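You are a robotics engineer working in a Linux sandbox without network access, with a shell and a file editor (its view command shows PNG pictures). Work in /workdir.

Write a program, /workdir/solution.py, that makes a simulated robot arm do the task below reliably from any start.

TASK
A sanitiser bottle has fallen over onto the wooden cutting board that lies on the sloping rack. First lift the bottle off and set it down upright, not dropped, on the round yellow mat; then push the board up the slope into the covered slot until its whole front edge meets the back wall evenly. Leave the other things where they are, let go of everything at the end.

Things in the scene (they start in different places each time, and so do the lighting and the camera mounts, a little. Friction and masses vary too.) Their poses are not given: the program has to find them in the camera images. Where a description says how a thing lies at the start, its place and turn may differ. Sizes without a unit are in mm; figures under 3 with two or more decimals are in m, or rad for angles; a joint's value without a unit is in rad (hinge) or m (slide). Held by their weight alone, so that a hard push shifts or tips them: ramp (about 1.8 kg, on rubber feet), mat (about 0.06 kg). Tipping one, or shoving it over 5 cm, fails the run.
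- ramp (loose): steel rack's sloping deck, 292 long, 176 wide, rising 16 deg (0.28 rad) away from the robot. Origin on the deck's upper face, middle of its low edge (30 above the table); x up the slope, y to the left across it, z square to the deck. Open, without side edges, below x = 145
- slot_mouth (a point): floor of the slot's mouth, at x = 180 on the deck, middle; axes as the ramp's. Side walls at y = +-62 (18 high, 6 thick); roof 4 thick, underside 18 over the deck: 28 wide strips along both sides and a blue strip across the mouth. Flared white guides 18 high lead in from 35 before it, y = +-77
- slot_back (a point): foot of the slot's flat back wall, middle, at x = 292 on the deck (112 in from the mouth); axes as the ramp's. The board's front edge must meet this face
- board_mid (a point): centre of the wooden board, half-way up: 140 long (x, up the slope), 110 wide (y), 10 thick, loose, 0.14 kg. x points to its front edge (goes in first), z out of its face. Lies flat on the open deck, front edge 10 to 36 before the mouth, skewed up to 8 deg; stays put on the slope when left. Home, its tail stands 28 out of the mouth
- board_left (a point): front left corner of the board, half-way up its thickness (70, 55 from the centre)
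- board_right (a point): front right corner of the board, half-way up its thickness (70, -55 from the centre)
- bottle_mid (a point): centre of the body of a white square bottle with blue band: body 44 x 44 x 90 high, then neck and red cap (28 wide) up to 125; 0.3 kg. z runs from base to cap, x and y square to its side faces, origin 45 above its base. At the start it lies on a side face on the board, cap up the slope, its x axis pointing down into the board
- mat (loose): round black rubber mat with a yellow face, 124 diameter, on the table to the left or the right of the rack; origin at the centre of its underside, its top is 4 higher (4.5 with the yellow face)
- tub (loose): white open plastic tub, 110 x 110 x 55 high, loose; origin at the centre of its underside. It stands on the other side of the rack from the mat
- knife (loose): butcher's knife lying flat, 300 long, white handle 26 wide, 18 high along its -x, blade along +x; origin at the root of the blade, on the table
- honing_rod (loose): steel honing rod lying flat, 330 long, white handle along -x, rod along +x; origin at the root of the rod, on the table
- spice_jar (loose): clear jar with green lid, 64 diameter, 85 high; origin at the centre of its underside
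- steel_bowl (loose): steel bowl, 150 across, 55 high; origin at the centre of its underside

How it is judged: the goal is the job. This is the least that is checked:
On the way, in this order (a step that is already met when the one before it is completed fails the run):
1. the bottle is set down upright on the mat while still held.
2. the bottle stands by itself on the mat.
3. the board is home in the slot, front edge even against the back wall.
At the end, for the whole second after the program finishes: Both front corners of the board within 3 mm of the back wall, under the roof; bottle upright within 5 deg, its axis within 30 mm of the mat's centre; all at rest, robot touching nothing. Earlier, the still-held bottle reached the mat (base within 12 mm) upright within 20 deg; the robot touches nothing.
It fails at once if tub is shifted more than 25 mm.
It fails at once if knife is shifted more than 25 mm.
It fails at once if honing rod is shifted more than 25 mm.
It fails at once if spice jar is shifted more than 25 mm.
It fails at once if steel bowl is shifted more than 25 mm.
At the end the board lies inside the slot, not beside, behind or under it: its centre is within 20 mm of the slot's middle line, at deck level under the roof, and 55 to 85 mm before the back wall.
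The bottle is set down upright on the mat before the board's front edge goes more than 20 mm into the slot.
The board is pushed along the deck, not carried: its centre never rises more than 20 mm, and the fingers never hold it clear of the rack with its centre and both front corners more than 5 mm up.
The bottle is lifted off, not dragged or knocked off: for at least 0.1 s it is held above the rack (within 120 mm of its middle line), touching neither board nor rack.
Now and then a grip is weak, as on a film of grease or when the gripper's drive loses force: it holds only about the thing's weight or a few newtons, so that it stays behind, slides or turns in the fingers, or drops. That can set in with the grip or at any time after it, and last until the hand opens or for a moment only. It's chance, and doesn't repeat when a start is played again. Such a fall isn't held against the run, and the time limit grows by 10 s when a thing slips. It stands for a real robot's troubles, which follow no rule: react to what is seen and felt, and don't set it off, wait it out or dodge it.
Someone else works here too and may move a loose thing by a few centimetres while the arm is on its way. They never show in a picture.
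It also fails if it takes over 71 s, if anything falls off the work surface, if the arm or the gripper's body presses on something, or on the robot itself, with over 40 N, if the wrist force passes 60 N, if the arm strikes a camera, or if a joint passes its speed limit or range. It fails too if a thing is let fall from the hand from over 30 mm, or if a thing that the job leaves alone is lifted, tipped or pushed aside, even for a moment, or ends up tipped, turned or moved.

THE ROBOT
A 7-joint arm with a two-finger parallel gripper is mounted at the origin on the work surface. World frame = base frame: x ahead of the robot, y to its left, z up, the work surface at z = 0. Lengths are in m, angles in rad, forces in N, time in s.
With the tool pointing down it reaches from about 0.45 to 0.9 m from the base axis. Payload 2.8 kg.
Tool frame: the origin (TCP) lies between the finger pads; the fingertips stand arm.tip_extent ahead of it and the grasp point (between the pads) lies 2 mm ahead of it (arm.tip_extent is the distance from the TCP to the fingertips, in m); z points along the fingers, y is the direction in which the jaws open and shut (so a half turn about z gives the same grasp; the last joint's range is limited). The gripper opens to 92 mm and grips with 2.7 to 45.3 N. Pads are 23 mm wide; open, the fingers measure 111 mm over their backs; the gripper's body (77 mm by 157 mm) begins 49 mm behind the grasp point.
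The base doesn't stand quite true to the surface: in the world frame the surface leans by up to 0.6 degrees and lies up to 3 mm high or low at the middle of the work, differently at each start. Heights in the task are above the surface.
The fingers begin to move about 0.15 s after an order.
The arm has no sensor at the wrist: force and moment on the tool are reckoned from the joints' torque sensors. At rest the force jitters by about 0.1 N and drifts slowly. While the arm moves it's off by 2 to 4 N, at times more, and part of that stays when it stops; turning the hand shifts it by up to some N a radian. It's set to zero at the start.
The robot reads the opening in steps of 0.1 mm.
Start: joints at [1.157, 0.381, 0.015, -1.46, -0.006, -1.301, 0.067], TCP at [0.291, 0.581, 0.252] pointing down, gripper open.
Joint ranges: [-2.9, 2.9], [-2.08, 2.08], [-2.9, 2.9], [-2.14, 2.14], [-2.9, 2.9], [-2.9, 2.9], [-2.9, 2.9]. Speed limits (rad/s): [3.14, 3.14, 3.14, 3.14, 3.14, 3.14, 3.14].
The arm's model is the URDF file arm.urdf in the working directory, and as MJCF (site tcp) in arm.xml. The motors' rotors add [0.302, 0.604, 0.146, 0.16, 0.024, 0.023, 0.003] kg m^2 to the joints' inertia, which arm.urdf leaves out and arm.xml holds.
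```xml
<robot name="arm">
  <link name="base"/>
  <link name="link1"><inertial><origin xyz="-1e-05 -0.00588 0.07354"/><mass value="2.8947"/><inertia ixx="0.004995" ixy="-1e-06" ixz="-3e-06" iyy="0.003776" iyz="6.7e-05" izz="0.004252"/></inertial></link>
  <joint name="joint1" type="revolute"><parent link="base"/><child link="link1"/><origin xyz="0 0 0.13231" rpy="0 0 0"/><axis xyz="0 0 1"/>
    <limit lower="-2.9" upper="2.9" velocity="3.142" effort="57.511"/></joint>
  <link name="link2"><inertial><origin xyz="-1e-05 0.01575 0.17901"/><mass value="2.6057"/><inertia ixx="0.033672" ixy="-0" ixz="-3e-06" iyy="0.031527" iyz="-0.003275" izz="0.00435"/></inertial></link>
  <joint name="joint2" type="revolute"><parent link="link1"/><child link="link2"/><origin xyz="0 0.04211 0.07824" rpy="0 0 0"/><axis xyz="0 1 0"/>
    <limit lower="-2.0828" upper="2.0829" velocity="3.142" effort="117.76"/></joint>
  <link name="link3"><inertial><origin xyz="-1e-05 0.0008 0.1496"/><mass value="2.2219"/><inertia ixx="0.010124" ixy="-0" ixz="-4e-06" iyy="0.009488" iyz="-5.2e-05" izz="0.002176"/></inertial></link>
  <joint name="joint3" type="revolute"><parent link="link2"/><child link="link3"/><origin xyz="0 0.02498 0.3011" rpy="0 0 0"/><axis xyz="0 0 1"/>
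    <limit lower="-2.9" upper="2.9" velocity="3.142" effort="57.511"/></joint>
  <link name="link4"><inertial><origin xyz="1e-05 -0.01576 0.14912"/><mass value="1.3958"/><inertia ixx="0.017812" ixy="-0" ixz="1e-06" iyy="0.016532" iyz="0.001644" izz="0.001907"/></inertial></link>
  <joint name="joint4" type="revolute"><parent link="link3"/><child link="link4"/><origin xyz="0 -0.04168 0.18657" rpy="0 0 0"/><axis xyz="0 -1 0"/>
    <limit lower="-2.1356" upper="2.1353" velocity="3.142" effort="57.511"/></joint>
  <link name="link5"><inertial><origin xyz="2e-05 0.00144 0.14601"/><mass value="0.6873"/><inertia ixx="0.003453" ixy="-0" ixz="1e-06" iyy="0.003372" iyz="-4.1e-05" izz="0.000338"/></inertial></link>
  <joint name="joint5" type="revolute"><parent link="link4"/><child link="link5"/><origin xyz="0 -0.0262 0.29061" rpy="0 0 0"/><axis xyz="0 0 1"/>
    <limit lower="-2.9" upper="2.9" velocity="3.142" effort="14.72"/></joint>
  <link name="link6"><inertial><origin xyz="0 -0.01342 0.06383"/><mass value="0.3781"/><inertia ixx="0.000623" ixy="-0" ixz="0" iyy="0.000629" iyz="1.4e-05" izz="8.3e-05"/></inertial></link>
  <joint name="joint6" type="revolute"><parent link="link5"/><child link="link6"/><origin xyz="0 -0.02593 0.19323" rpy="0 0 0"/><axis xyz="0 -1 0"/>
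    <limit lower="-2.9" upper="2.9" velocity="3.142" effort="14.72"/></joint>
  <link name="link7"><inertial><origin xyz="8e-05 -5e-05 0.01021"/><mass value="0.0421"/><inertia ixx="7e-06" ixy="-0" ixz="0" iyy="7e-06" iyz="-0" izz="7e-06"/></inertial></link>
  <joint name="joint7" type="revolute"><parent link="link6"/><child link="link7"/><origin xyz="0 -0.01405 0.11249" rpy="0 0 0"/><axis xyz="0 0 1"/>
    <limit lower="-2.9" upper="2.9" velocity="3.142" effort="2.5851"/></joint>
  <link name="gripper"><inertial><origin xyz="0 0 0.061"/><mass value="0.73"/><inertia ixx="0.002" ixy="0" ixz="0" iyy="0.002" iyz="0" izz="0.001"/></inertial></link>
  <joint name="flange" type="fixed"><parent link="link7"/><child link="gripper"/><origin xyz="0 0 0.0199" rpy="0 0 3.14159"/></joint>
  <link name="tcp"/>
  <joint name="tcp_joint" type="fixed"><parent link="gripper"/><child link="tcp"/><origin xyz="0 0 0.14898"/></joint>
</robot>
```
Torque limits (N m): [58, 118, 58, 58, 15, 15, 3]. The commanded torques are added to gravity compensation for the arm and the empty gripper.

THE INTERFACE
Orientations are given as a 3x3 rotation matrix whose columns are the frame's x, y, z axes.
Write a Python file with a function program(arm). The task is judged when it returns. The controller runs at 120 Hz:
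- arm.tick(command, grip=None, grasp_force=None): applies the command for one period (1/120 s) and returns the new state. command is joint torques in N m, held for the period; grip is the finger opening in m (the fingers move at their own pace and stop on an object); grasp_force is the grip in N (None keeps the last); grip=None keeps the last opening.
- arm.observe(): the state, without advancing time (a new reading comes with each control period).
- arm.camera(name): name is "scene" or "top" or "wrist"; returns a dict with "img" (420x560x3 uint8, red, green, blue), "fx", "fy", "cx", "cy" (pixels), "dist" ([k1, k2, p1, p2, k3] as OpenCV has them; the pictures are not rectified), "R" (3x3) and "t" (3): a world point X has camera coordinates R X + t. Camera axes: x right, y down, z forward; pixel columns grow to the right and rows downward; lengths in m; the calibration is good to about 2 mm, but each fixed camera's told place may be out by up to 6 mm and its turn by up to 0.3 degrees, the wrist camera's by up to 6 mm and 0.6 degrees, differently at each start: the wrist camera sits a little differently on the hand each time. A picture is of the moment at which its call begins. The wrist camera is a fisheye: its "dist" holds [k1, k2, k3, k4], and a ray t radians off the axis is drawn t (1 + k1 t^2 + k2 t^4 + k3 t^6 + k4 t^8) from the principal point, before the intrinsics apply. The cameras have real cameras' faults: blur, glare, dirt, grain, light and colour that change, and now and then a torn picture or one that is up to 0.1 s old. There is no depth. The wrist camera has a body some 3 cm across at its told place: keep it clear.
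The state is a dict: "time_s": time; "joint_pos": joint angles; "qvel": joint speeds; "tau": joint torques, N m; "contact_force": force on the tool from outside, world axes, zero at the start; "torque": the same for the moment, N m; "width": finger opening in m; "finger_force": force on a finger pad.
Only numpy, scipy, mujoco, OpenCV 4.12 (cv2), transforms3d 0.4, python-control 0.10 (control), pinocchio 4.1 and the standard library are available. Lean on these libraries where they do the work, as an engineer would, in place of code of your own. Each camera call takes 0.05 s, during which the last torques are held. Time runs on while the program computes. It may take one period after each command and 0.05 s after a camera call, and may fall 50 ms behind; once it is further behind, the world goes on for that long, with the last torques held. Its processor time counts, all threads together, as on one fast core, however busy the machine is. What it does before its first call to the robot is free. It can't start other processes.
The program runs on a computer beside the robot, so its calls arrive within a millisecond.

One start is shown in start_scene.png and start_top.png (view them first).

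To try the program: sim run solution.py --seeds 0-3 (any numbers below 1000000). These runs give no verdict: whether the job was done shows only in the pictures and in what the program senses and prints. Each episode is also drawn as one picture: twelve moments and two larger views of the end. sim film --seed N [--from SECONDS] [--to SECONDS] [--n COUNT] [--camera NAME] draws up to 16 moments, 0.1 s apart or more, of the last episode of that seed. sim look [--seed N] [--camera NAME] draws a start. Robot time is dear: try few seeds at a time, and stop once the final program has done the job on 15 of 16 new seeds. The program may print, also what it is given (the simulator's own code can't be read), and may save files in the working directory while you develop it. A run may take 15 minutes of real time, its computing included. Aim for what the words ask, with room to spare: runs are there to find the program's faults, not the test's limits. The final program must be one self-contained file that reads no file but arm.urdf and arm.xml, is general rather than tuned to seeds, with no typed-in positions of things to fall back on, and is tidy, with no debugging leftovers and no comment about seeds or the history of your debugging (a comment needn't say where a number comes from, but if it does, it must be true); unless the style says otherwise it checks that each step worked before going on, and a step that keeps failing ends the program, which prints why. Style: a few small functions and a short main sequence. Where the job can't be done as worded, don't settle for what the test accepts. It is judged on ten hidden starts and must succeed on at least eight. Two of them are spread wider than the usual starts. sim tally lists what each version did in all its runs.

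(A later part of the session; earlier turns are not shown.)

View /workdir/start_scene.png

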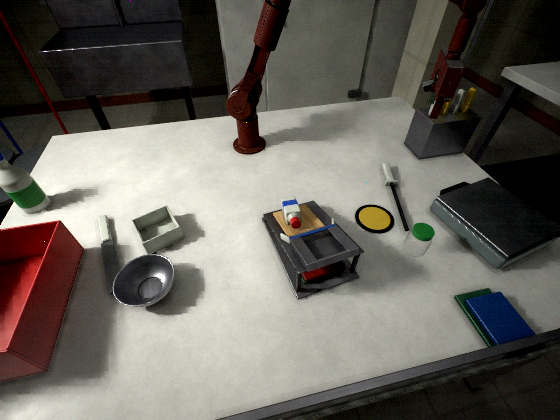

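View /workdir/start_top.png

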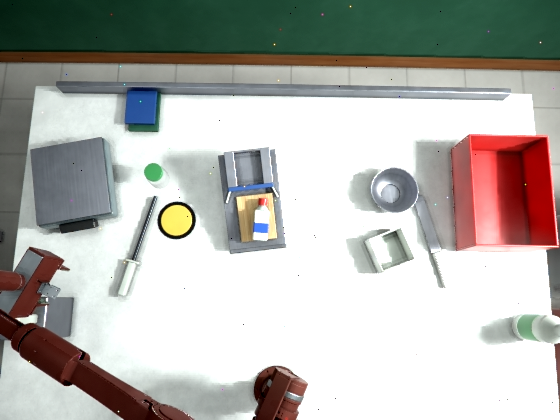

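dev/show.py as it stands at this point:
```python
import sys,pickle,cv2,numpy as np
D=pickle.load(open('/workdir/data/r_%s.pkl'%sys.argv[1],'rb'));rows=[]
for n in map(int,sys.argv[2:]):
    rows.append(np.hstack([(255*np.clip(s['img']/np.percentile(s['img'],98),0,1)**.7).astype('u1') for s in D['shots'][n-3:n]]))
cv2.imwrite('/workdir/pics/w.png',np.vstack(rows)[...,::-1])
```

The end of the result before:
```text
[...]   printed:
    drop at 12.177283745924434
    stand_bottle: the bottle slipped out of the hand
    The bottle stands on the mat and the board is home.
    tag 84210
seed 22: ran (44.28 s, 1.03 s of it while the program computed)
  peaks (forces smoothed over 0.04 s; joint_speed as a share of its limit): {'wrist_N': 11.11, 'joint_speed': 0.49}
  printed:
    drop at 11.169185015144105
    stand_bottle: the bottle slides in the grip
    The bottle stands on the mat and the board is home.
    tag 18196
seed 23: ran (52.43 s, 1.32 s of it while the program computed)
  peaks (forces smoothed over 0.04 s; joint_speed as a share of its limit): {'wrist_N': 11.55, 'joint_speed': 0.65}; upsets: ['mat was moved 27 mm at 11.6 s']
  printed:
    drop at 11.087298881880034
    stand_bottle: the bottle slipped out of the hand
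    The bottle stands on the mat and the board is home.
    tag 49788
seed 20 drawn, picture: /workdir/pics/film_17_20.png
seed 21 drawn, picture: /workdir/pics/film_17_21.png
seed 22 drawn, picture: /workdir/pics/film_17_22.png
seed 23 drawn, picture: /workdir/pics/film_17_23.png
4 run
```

```bash
cd /workdir; for t in 15295 84210 18196 49788; do echo; sed -n '9,$p' data/r_$t.txt | grep -E "find_bottle|choose|feel|FAIL|wall|grip|find_mat" | cut -c1-130; done; head -3 data/r_15295.txt
```

View /workdir/pics/film_17_20.png

View /workdir/pics/film_17_23.png

```text

5.92-7.26 feel False w=0.0739 shot21
7.26-7.63 grip None w=0.0438 shot21
7.89-7.97 find_bottle_held [-0.0106  0.      0.0101] z[ 0.831 -0.    -0.557] h0.000 [[0.05, 0.8, 0.94], [0.02, 0.05, 0.02]] shot24
8.92-9.00 find_bottle_held [-0.0132  0.      0.0126] z[ 0.855 -0.    -0.519] h0.000 [[0.33, 1.0, 0.79], [0.0, 0.05, 0.0]] shot27
9.00-9.00 choose [0.3759 0.3644 0.0661] z[-0.292  0.803 -0.519] h1.920 w=0.0438 shot27
12.70-13.41 grip None w=0.0739 shot27
14.45 find_bottle FAIL cannot see the bottle shot30
14.80 find_bottle FAIL cannot see the bottle shot33
15.16 find_bottle FAIL cannot see the bottle shot36
18.57-18.70 find_bottle [0.3647 0.481  0.0331] z[-0.148  0.954  0.261] h2.011 [[0.95, 0.7, 0.67], [1.0, 0.7, 1.0]] shot39
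20.48-20.53 find_bottle [0.3703 0.4802 0.0649] z[-0.275  0.925 -0.261] h-1.902 [[0.17, 0.58, 0.6], [0.08, 0.27, 0.36]] shot45
20.53-20.53 choose None w=0.0739 shot45
20.79-20.91 find_bottle [0.3701 0.4808 0.0647] z[-0.272  0.928 -0.255] h-1.916 [[0.23, 0.65, 0.55], [0.06, 0.25, 0.44]] shot48
22.68-22.78 find_bottle [0.3713 0.4811 0.0655] z[-0.288  0.921 -0.264] h-1.879 [[0.51, 0.6, 0.6], [0.04, 0.28, 0.43]] shot54
22.78-22.78 choose None w=0.0739 shot54
23.04-23.14 find_bottle [0.3707 0.481  0.0653] z[-0.261  0.937 -0.231] h-1.928 [[0.46, 0.65, 0.55], [0.1, 0.25, 0.44]] shot57
24.92-25.01 find_bottle [0.3711 0.4812 0.0654] z[-0.284  0.92  -0.27 ] h-1.864 [[0.51, 0.6, 0.6], [0.08, 0.25, 0.51]] shot63
25.01-25.01 choose None w=0.0739 shot63

5.82-7.15 feel False w=0.0739 shot21
7.15-7.53 grip None w=0.0438 shot21
7.78-7.88 find_bottle_held [-0.0156 -0.      0.0087] z[ 0.867 -0.    -0.499] h-0.000 [[0.48, 0.95, 0.59], [0.0, 0.02, 0.17]] shot2
8.82-8.94 find_bottle_held [-0.0133 -0.0001  0.0117] z[ 0.83  -0.    -0.558] h0.000 [[0.26, 1.0, 0.98], [0.0, 0.03, 0.96]] shot27
8.94-8.94 choose [ 0.5303 -0.4122  0.0678] z[ 0.83   0.    -0.558] h-0.000 w=0.0438 shot27
12.96-13.67 grip None w=0.0739 shot27
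14.72-14.82 find_bottle [ 0.5561 -0.4092  0.0486] z[0.016 0.02  1.   ] h1.703 [[1.0, 1.0, 1.0], [0.42, 0.88, 0.88]] shot30
18.20-18.26 find_bottle [ 0.5546 -0.4098  0.0476] z[0.008 0.019 1.   ] h0.125 [[1.0, 1.0, 1.0], [0.42, 0.86, 0.42]] shot36
18.26-18.26 choose [ 0.5518 -0.4099  0.0617] z[ 0.814  0.092 -0.573] h0.151 w=0.0739 shot36
21.36-21.36 find_bottle_shifted [ 0.5559 -0.4088  0.049 ] z[0.012 0.019 1.   ] h0.148 [[1.0, 1.0, 1.0], [0.36, 0.88, 0.71]] shot39
21.36-22.58 feel False w=0.0739 shot39
22.58-22.96 grip None w=0.0439 shot39
23.22-23.28 find_bottle_held [-0.0048 -0.      0.0088] z[ 0.833 -0.    -0.554] h0.000 [[1.0, 0.85, 0.75], [0.0, 0.18, 0.54]] shot4
24.23-24.30 find_bottle_held [-0.0048 -0.      0.0092] z[ 0.833 -0.    -0.553] h0.000 [[1.0, 0.95, 0.85], [0.02, 0.31, 0.06]] shot
24.30-24.30 choose [ 0.5275 -0.4122  0.0593] z[ 0.833  0.    -0.553] h-0.000 w=0.0439 shot45
25.11-25.18 find_bottle_held [-0.0043 -0.0001  0.0096] z[ 0.826  0.    -0.564] h0.000 [[1.0, 0.95, 0.9], [0.02, 0.24, 0.1]] shot48
25.43-25.43 find_mat [ 0.5331 -0.4149  0.0006] z[-0. -0.  1.] h-0.000 [[0.11, 0.32, 0.01]] shot51
25.43-26.41 feel True w=0.0438 shot51
26.41-26.92 grip None w=0.0739 shot51
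27.97-27.97 find_mat [ 0.5414 -0.4123  0.0005] z[-0. -0.  1.] h-0.000 [[0.61, 0.1, 0.09]] shot54
27.97-28.08 find_bottle [ 0.5337 -0.4123  0.0486] z[0.024 0.019 1.   ] h-1.563 [[1.0, 1.0, 1.0], [0.04, 0.89, 0.73]] shot54
32.53-33.60 feel True w=0.0739 shot57
35.04-35.92 feel False w=0.0739 shot57
35.92-41.22 feel True w=0.0739 shot57
44.62-44.62 wall_gap 0.0007248799187169475 w=0.0739 shot60

5.82-7.15 feel False w=0.0739 shot21
7.15-7.53 grip None w=0.0438 shot21
7.78-7.88 find_bottle_held [-0.011  -0.0001  0.0132] z[ 0.829 -0.    -0.559] h0.000 [[0.03, 1.0, 0.95], [0.2, 0.03, 0.0]] shot24
8.82-8.90 find_bottle_held [-0.0006 -0.0001  0.035 ] z[ 0.814 -0.    -0.581] h-0.000 [[0.03, 1.0, 0.95], [0.12, 0.62, 0.67]] shot2
8.90-9.78 feel False w=0.0439 shot27
9.78-10.28 grip None w=0.0739 shot27
11.38-11.49 find_bottle [0.4963 0.0747 0.0774] z[ 0.962 -0.019  0.271] h0.050 [[0.06, 1.0, 0.8], [0.12, 0.77, 1.0]] shot30
13.32-13.38 find_bottle [0.4967 0.0732 0.0776] z[ 0.962 -0.011  0.274] h0.054 [[0.06, 1.0, 0.75], [0.64, 0.75, 1.0]] shot36
13.38-13.38 choose [0.5094 0.073  0.0843] z[-0.317  0.018 -0.948] h-0.001 w=0.0739 shot36
15.62-15.62 find_bottle_shifted [0.4966 0.0745 0.0772] z[ 0.962 -0.014  0.272] h0.051 [[0.05, 1.0, 0.84], [0.21, 0.77, 1.0]] shot3
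15.62-16.96 feel False w=0.0739 shot39
16.96-17.33 grip None w=0.0438 shot39
17.59-17.66 find_bottle_held [-0.0117 -0.0001  0.0142] z[ 0.833 -0.    -0.553] h-0.000 [[0.01, 1.0, 0.9], [0.28, 0.09, 0.0]] shot4
18.60-18.68 find_bottle_held [-0.0115 -0.0002  0.0137] z[ 0.834 -0.    -0.552] h0.000 [[0.1, 1.0, 0.94], [0.36, 0.05, 0.0]] shot45
18.68-18.68 choose [ 0.4576 -0.3679  0.0668] z[-0.821 -0.145 -0.552] h-2.967 w=0.0438 shot45
22.78-22.86 find_bottle_held [-0.0103 -0.0001  0.0145] z[ 0.844 -0.    -0.536] h-0.000 [[0.95, 1.0, 0.85], [0.07, 0.0, 0.0]] shot4
23.12-23.12 find_mat [ 0.4547 -0.3726 -0.0001] z[0. 0. 1.] h0.000 [[0.77, 0.03, 0.0]] shot51
23.12-24.36 feel True w=0.0438 shot51
24.36-24.87 grip None w=0.0739 shot51
25.92-25.92 find_mat [ 0.4522 -0.3702 -0.0002] z[0. 0. 1.] h-0.000 [[0.8, 0.04, 0.14]] shot54
25.92-26.01 find_bottle [ 0.4485 -0.3686  0.0471] z[ 0.015 -0.015  1.   ] h0.273 [[0.95, 0.8, 0.95], [0.24, 0.05, 0.56]] shot54
30.51-31.68 feel True w=0.0739 shot57
33.12-33.99 feel False w=0.0739 shot57
33.99-39.51 feel True w=0.0739 shot57
42.92-42.92 wall_gap 0.00015007707901354417 w=0.0739 shot60

5.90-7.23 feel False w=0.0739 shot21
7.23-7.61 grip None w=0.0438 shot21
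7.87-7.95 find_bottle_held [-0.0139 -0.      0.0104] z[ 0.843 -0.    -0.538] h0.000 [[0.12, 1.0, 0.96], [0.0, 0.08, 0.01]] shot24
8.89-8.97 find_bottle_held [-0.0138  0.      0.0098] z[ 0.843 -0.    -0.538] h0.000 [[0.54, 1.0, 0.22], [0.0, 0.25, 0.0]] shot27
8.97-8.97 choose [ 0.5409 -0.3057  0.0667] z[ 0.146 -0.83  -0.538] h-1.396 w=0.0438 shot27
13.52-14.22 grip None w=0.0739 shot27
15.27-15.36 find_bottle [ 0.6814 -0.139   0.0222] z[-0.965 -0.261 -0.038] h-0.287 [[0.64, 0.85, 0.0], [0.79, 0.74, 0.0]] shot30
18.93-19.02 find_bottle [ 0.6789 -0.137   0.0224] z[-0.96  -0.279 -0.009] h-0.708 [[0.0, 0.85, 0.85], [0.0, 0.77, 0.83]] shot36
19.02-19.02 choose [ 0.6654 -0.1409  0.0253] z[ 0.553  0.149 -0.82 ] h-2.849 w=0.0739 shot36
22.24-22.24 find_bottle_shifted [ 0.6822 -0.1383  0.0243] z[-0.959 -0.281 -0.018] h-0.353 [[0.0, 0.8, 0.9], [0.68, 0.76, 1.0]] sho
22.24-23.54 feel False w=0.0739 shot39
23.54-23.92 grip None w=0.0438 shot39
24.18-24.26 find_bottle_held [-0.0178 -0.0001  0.0073] z[ 0.838  0.    -0.546] h0.000 [[0.0, 0.06, 0.76], [0.62, 0.75, 0.51]] shot
25.20-25.28 find_bottle_held [-0.0179 -0.0001  0.007 ] z[ 0.835  0.    -0.551] h-0.000 [[0.01, 0.2, 0.83], [0.62, 0.78, 0.83]] sho
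25.28-25.28 choose [ 0.5416 -0.3105  0.0686] z[ 0.145 -0.822 -0.551] h-1.396 w=0.0438 shot45
30.24-30.35 find_bottle_held [-0.0162 -0.0001  0.0093] z[ 0.821  0.    -0.571] h-0.000 [[1.0, 1.0, 0.7], [0.0, 0.4, 0.06]] shot48
30.61-30.61 find_mat [ 0.5619 -0.2906  0.0001] z[-0.  0.  1.] h-0.000 [[0.11, 0.6, 0.0]] shot51
30.61-30.61 choose [ 0.5624 -0.2922  0.0682] z[ 0.281 -0.771 -0.571] h-1.222 w=0.0438 shot51
31.45-31.55 find_bottle_held [-0.0158 -0.0001  0.0093] z[ 0.822  0.    -0.569] h0.000 [[0.95, 0.75, 0.71], [0.0, 0.09, 0.0]] shot5
31.81-31.81 find_mat [ 0.5604 -0.2906  0.    ] z[-0.  0.  1.] h0.000 [[0.2, 0.54, 0.02]] shot57
31.81-32.73 feel True w=0.0438 shot57
32.73-33.24 grip None w=0.0739 shot57
34.29-34.29 find_mat [ 0.5635 -0.2889  0.0011] z[0. 0. 1.] h0.000 [[0.4, 0.55, 0.65]] shot60
34.29-34.42 find_bottle [ 0.5604 -0.2911  0.0485] z[ 0.021 -0.004  1.   ] h1.875 [[1.0, 1.0, 0.69], [0.0, 0.55, 0.39]] shot60
38.69-39.80 feel True w=0.0739 shot63
41.24-42.12 feel False w=0.0739 shot63
42.12-47.62 feel True w=0.0739 shot63
51.08-51.08 wall_gap -0.0002976772991035159 w=0.0739 shot66
0.26-0.31 find_rack [0.4353 0.028  0.0001] z[0. 0. 1.] h0.008 | [ 0.0841 -0.0079 -0.    ] z[0. 0. 1.] h0.131 [[0.98, 1.0, 0.0], [0.9, 0.55, 0.0]] shot3
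0.57-0.57 find_mat [ 0.3746  0.3681 -0.0012] z[0. 0. 1.] h0.000 [[1.0, 0.97, 1.0]] shot6
0.82-0.82 find_obstacles [(array([0.62 , 0.352]), 0.036, 0.085), (array([ 0.636, -0.376]), 0.075, 0.055)] [[1.0, 0.97, 1.0]] shot9
```

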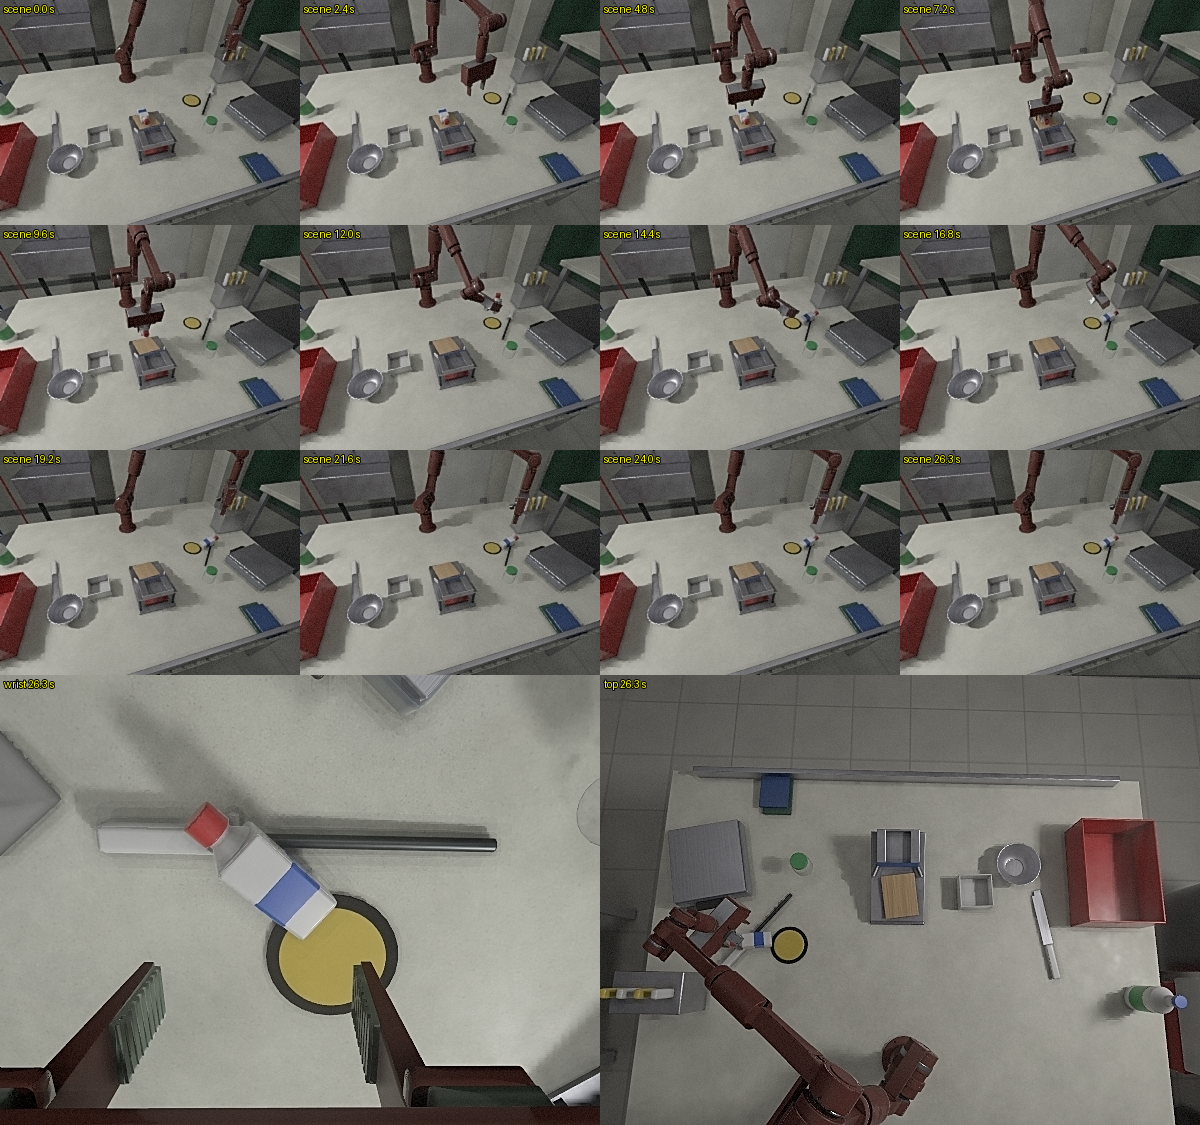

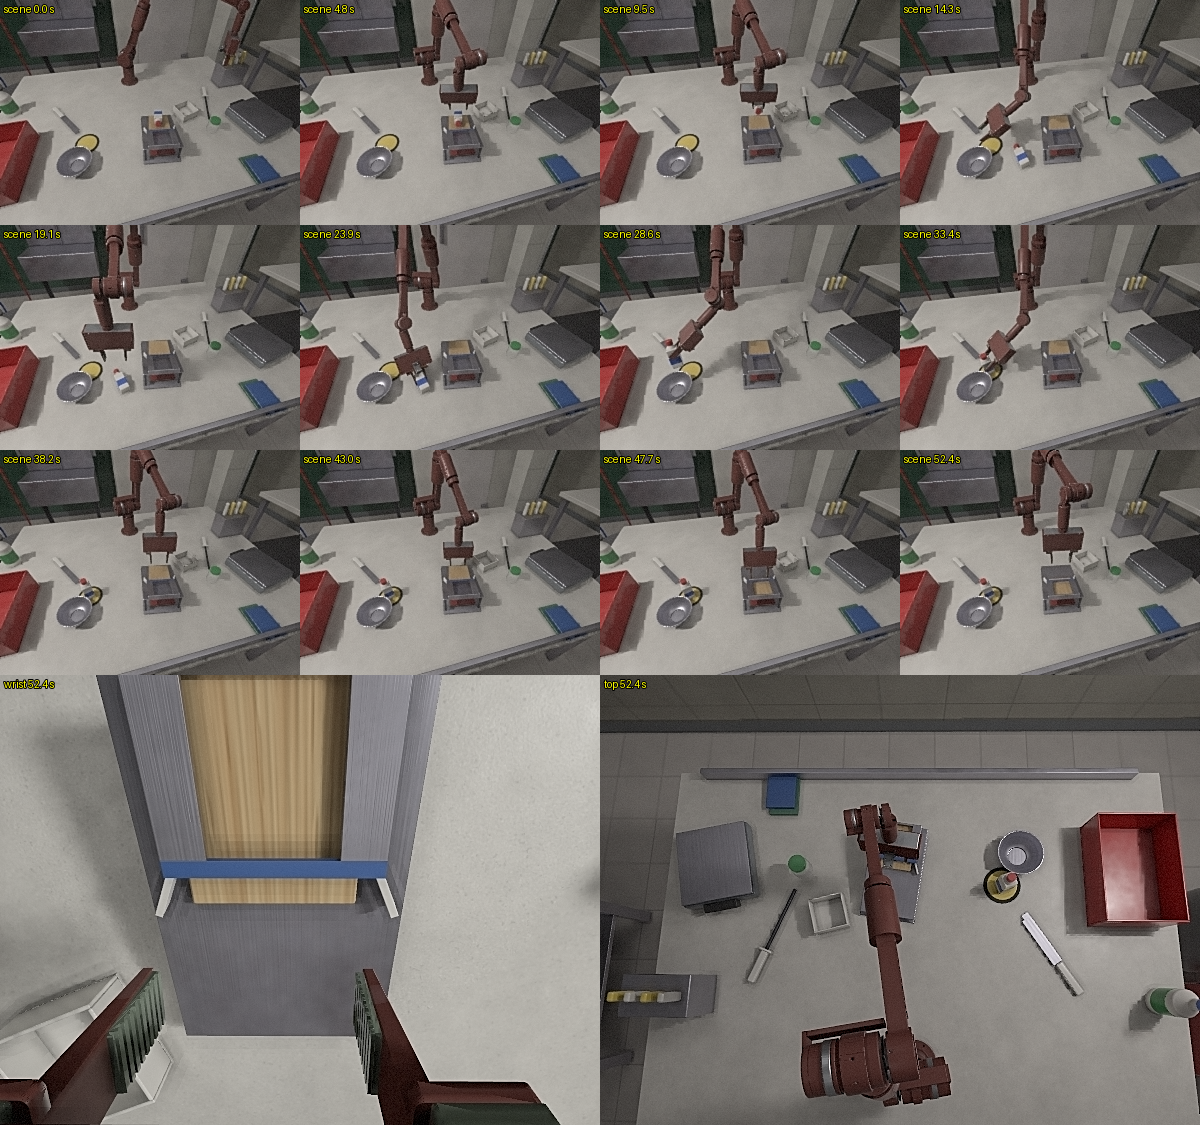

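```bash
cd /workdir; grep -E "obstacles|find_rack|find_mat" data/r_{84210,18196}.txt | cut -c1-150|head -20; python dev/show.py 84210 51 54; cp pics/w.png pics/w1.png; python dev/show.py 18196 9 51; python - <<'E'
import cv2,numpy as np
cv2.imwrite('/workdir/pics/w.png',np.vstack([cv2.imread('/workdir/pics/w1.png'),cv2.imread('/workdir/pics/w.png')]))
E
```

View /workdir/pics/w.png

```text
data/r_84210.txt:0.26-0.26 find_rack [0.445  0.0895 0.001 ] z[ 0. -0.  1.] h-0.165 | [ 0.0898  0.0065 -0.    ] z[-0. -0.  1.] h-0.094 [[0.98, 1.0, 0.0
data/r_84210.txt:0.52-0.52 find_mat [ 0.5325 -0.4122  0.0008] z[-0. -0.  1.] h-0.000 [[0.7, 0.47, 0.0]] shot6
data/r_84210.txt:0.78-0.78 find_obstacles [(array([0.66 , 0.392]), 0.036, 0.085), (array([ 0.668, -0.36 ]), 0.075, 0.055)] [[0.7, 0.47, 0.0]] shot9
data/r_84210.txt:3.17-3.22 find_rack [0.4448 0.0869 0.0011] z[ 0. -0.  1.] h-0.162 | [ 0.0883  0.0071 -0.    ] z[-0. -0.  1.] h-0.099 [[0.53, 1.0, 0.9
data/r_84210.txt:17.94-17.94 find_rack [0.4448 0.0894 0.0011] z[ 0. -0.  1.] h-0.166 | [0.091  0.0069 0.    ] z[-0. -0.  1.] h-0.097 [[0.98, 1.0, 0.0]
data/r_84210.txt:25.43-25.43 find_mat [ 0.5331 -0.4149  0.0006] z[-0. -0.  1.] h-0.000 [[0.11, 0.32, 0.01]] shot51
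data/r_84210.txt:27.97-27.97 find_mat [ 0.5414 -0.4123  0.0005] z[-0. -0.  1.] h-0.000 [[0.61, 0.1, 0.09]] shot54
data/r_84210.txt:31.43-31.49 find_rack [0.4433 0.0872 0.0014] z[ 0. -0.  1.] h-0.163 | [ 0.0878  0.0075 -0.    ] z[-0. -0.  1.] h-0.101 [[0.06, 1.0, 1
data/r_84210.txt:44.62-44.62 find_rack [0.445  0.087  0.0019] z[ 0. -0.  1.] h-0.165 | [0.2214 0.001  0.    ] z[-0. -0.  1.] h-0.002 [[0.62, 1.0, 1.0]
data/r_18196.txt:0.26-0.32 find_rack [ 0.4436  0.0743 -0.0001] z[0. 0. 1.] h0.057 | [ 0.0873  0.0062 -0.    ] z[-0. -0.  1.] h0.093 [[1.0, 1.0, 0.0], 
data/r_18196.txt:0.57-0.57 find_mat [ 0.4526 -0.369   0.0001] z[0. 0. 1.] h-0.000 [[1.0, 0.93, 0.0]] shot6
data/r_18196.txt:0.83-0.83 find_obstacles [(array([0.632, 0.348]), 0.036, 0.085), (array([ 0.612, -0.372]), 0.075, 0.055)] [[1.0, 0.93, 0.0]] shot9
data/r_18196.txt:3.23-3.23 find_rack [ 0.4452  0.0749 -0.0004] z[0. 0. 1.] h0.056 | [ 0.0828  0.0038 -0.    ] z[-0. -0.  1.] h0.098 [[0.46, 0.97, 0.19
data/r_18196.txt:13.01-13.06 find_rack [ 0.4456  0.0752 -0.0002] z[0. 0. 1.] h0.056 | [0.0819 0.0034 0.    ] z[-0. -0.  1.] h0.100 [[0.39, 0.97, 0.02]
data/r_18196.txt:23.12-23.12 find_mat [ 0.4547 -0.3726 -0.0001] z[0. 0. 1.] h0.000 [[0.77, 0.03, 0.0]] shot51
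data/r_18196.txt:25.92-25.92 find_mat [ 0.4522 -0.3702 -0.0002] z[0. 0. 1.] h-0.000 [[0.8, 0.04, 0.14]] shot54
data/r_18196.txt:29.41-29.41 find_rack [ 0.4431  0.0715 -0.0008] z[0. 0. 1.] h0.061 | [0.0841 0.0067 0.    ] z[-0. -0.  1.] h0.093 [[0.01, 0.98, 0.93]
data/r_18196.txt:42.92-42.92 find_rack [ 0.4439  0.0727 -0.0002] z[0. 0. 1.] h0.060 | [ 0.222   0.0025 -0.    ] z[-0. -0.  1.] h0.002 [[0.67, 1.0, 1.0
```

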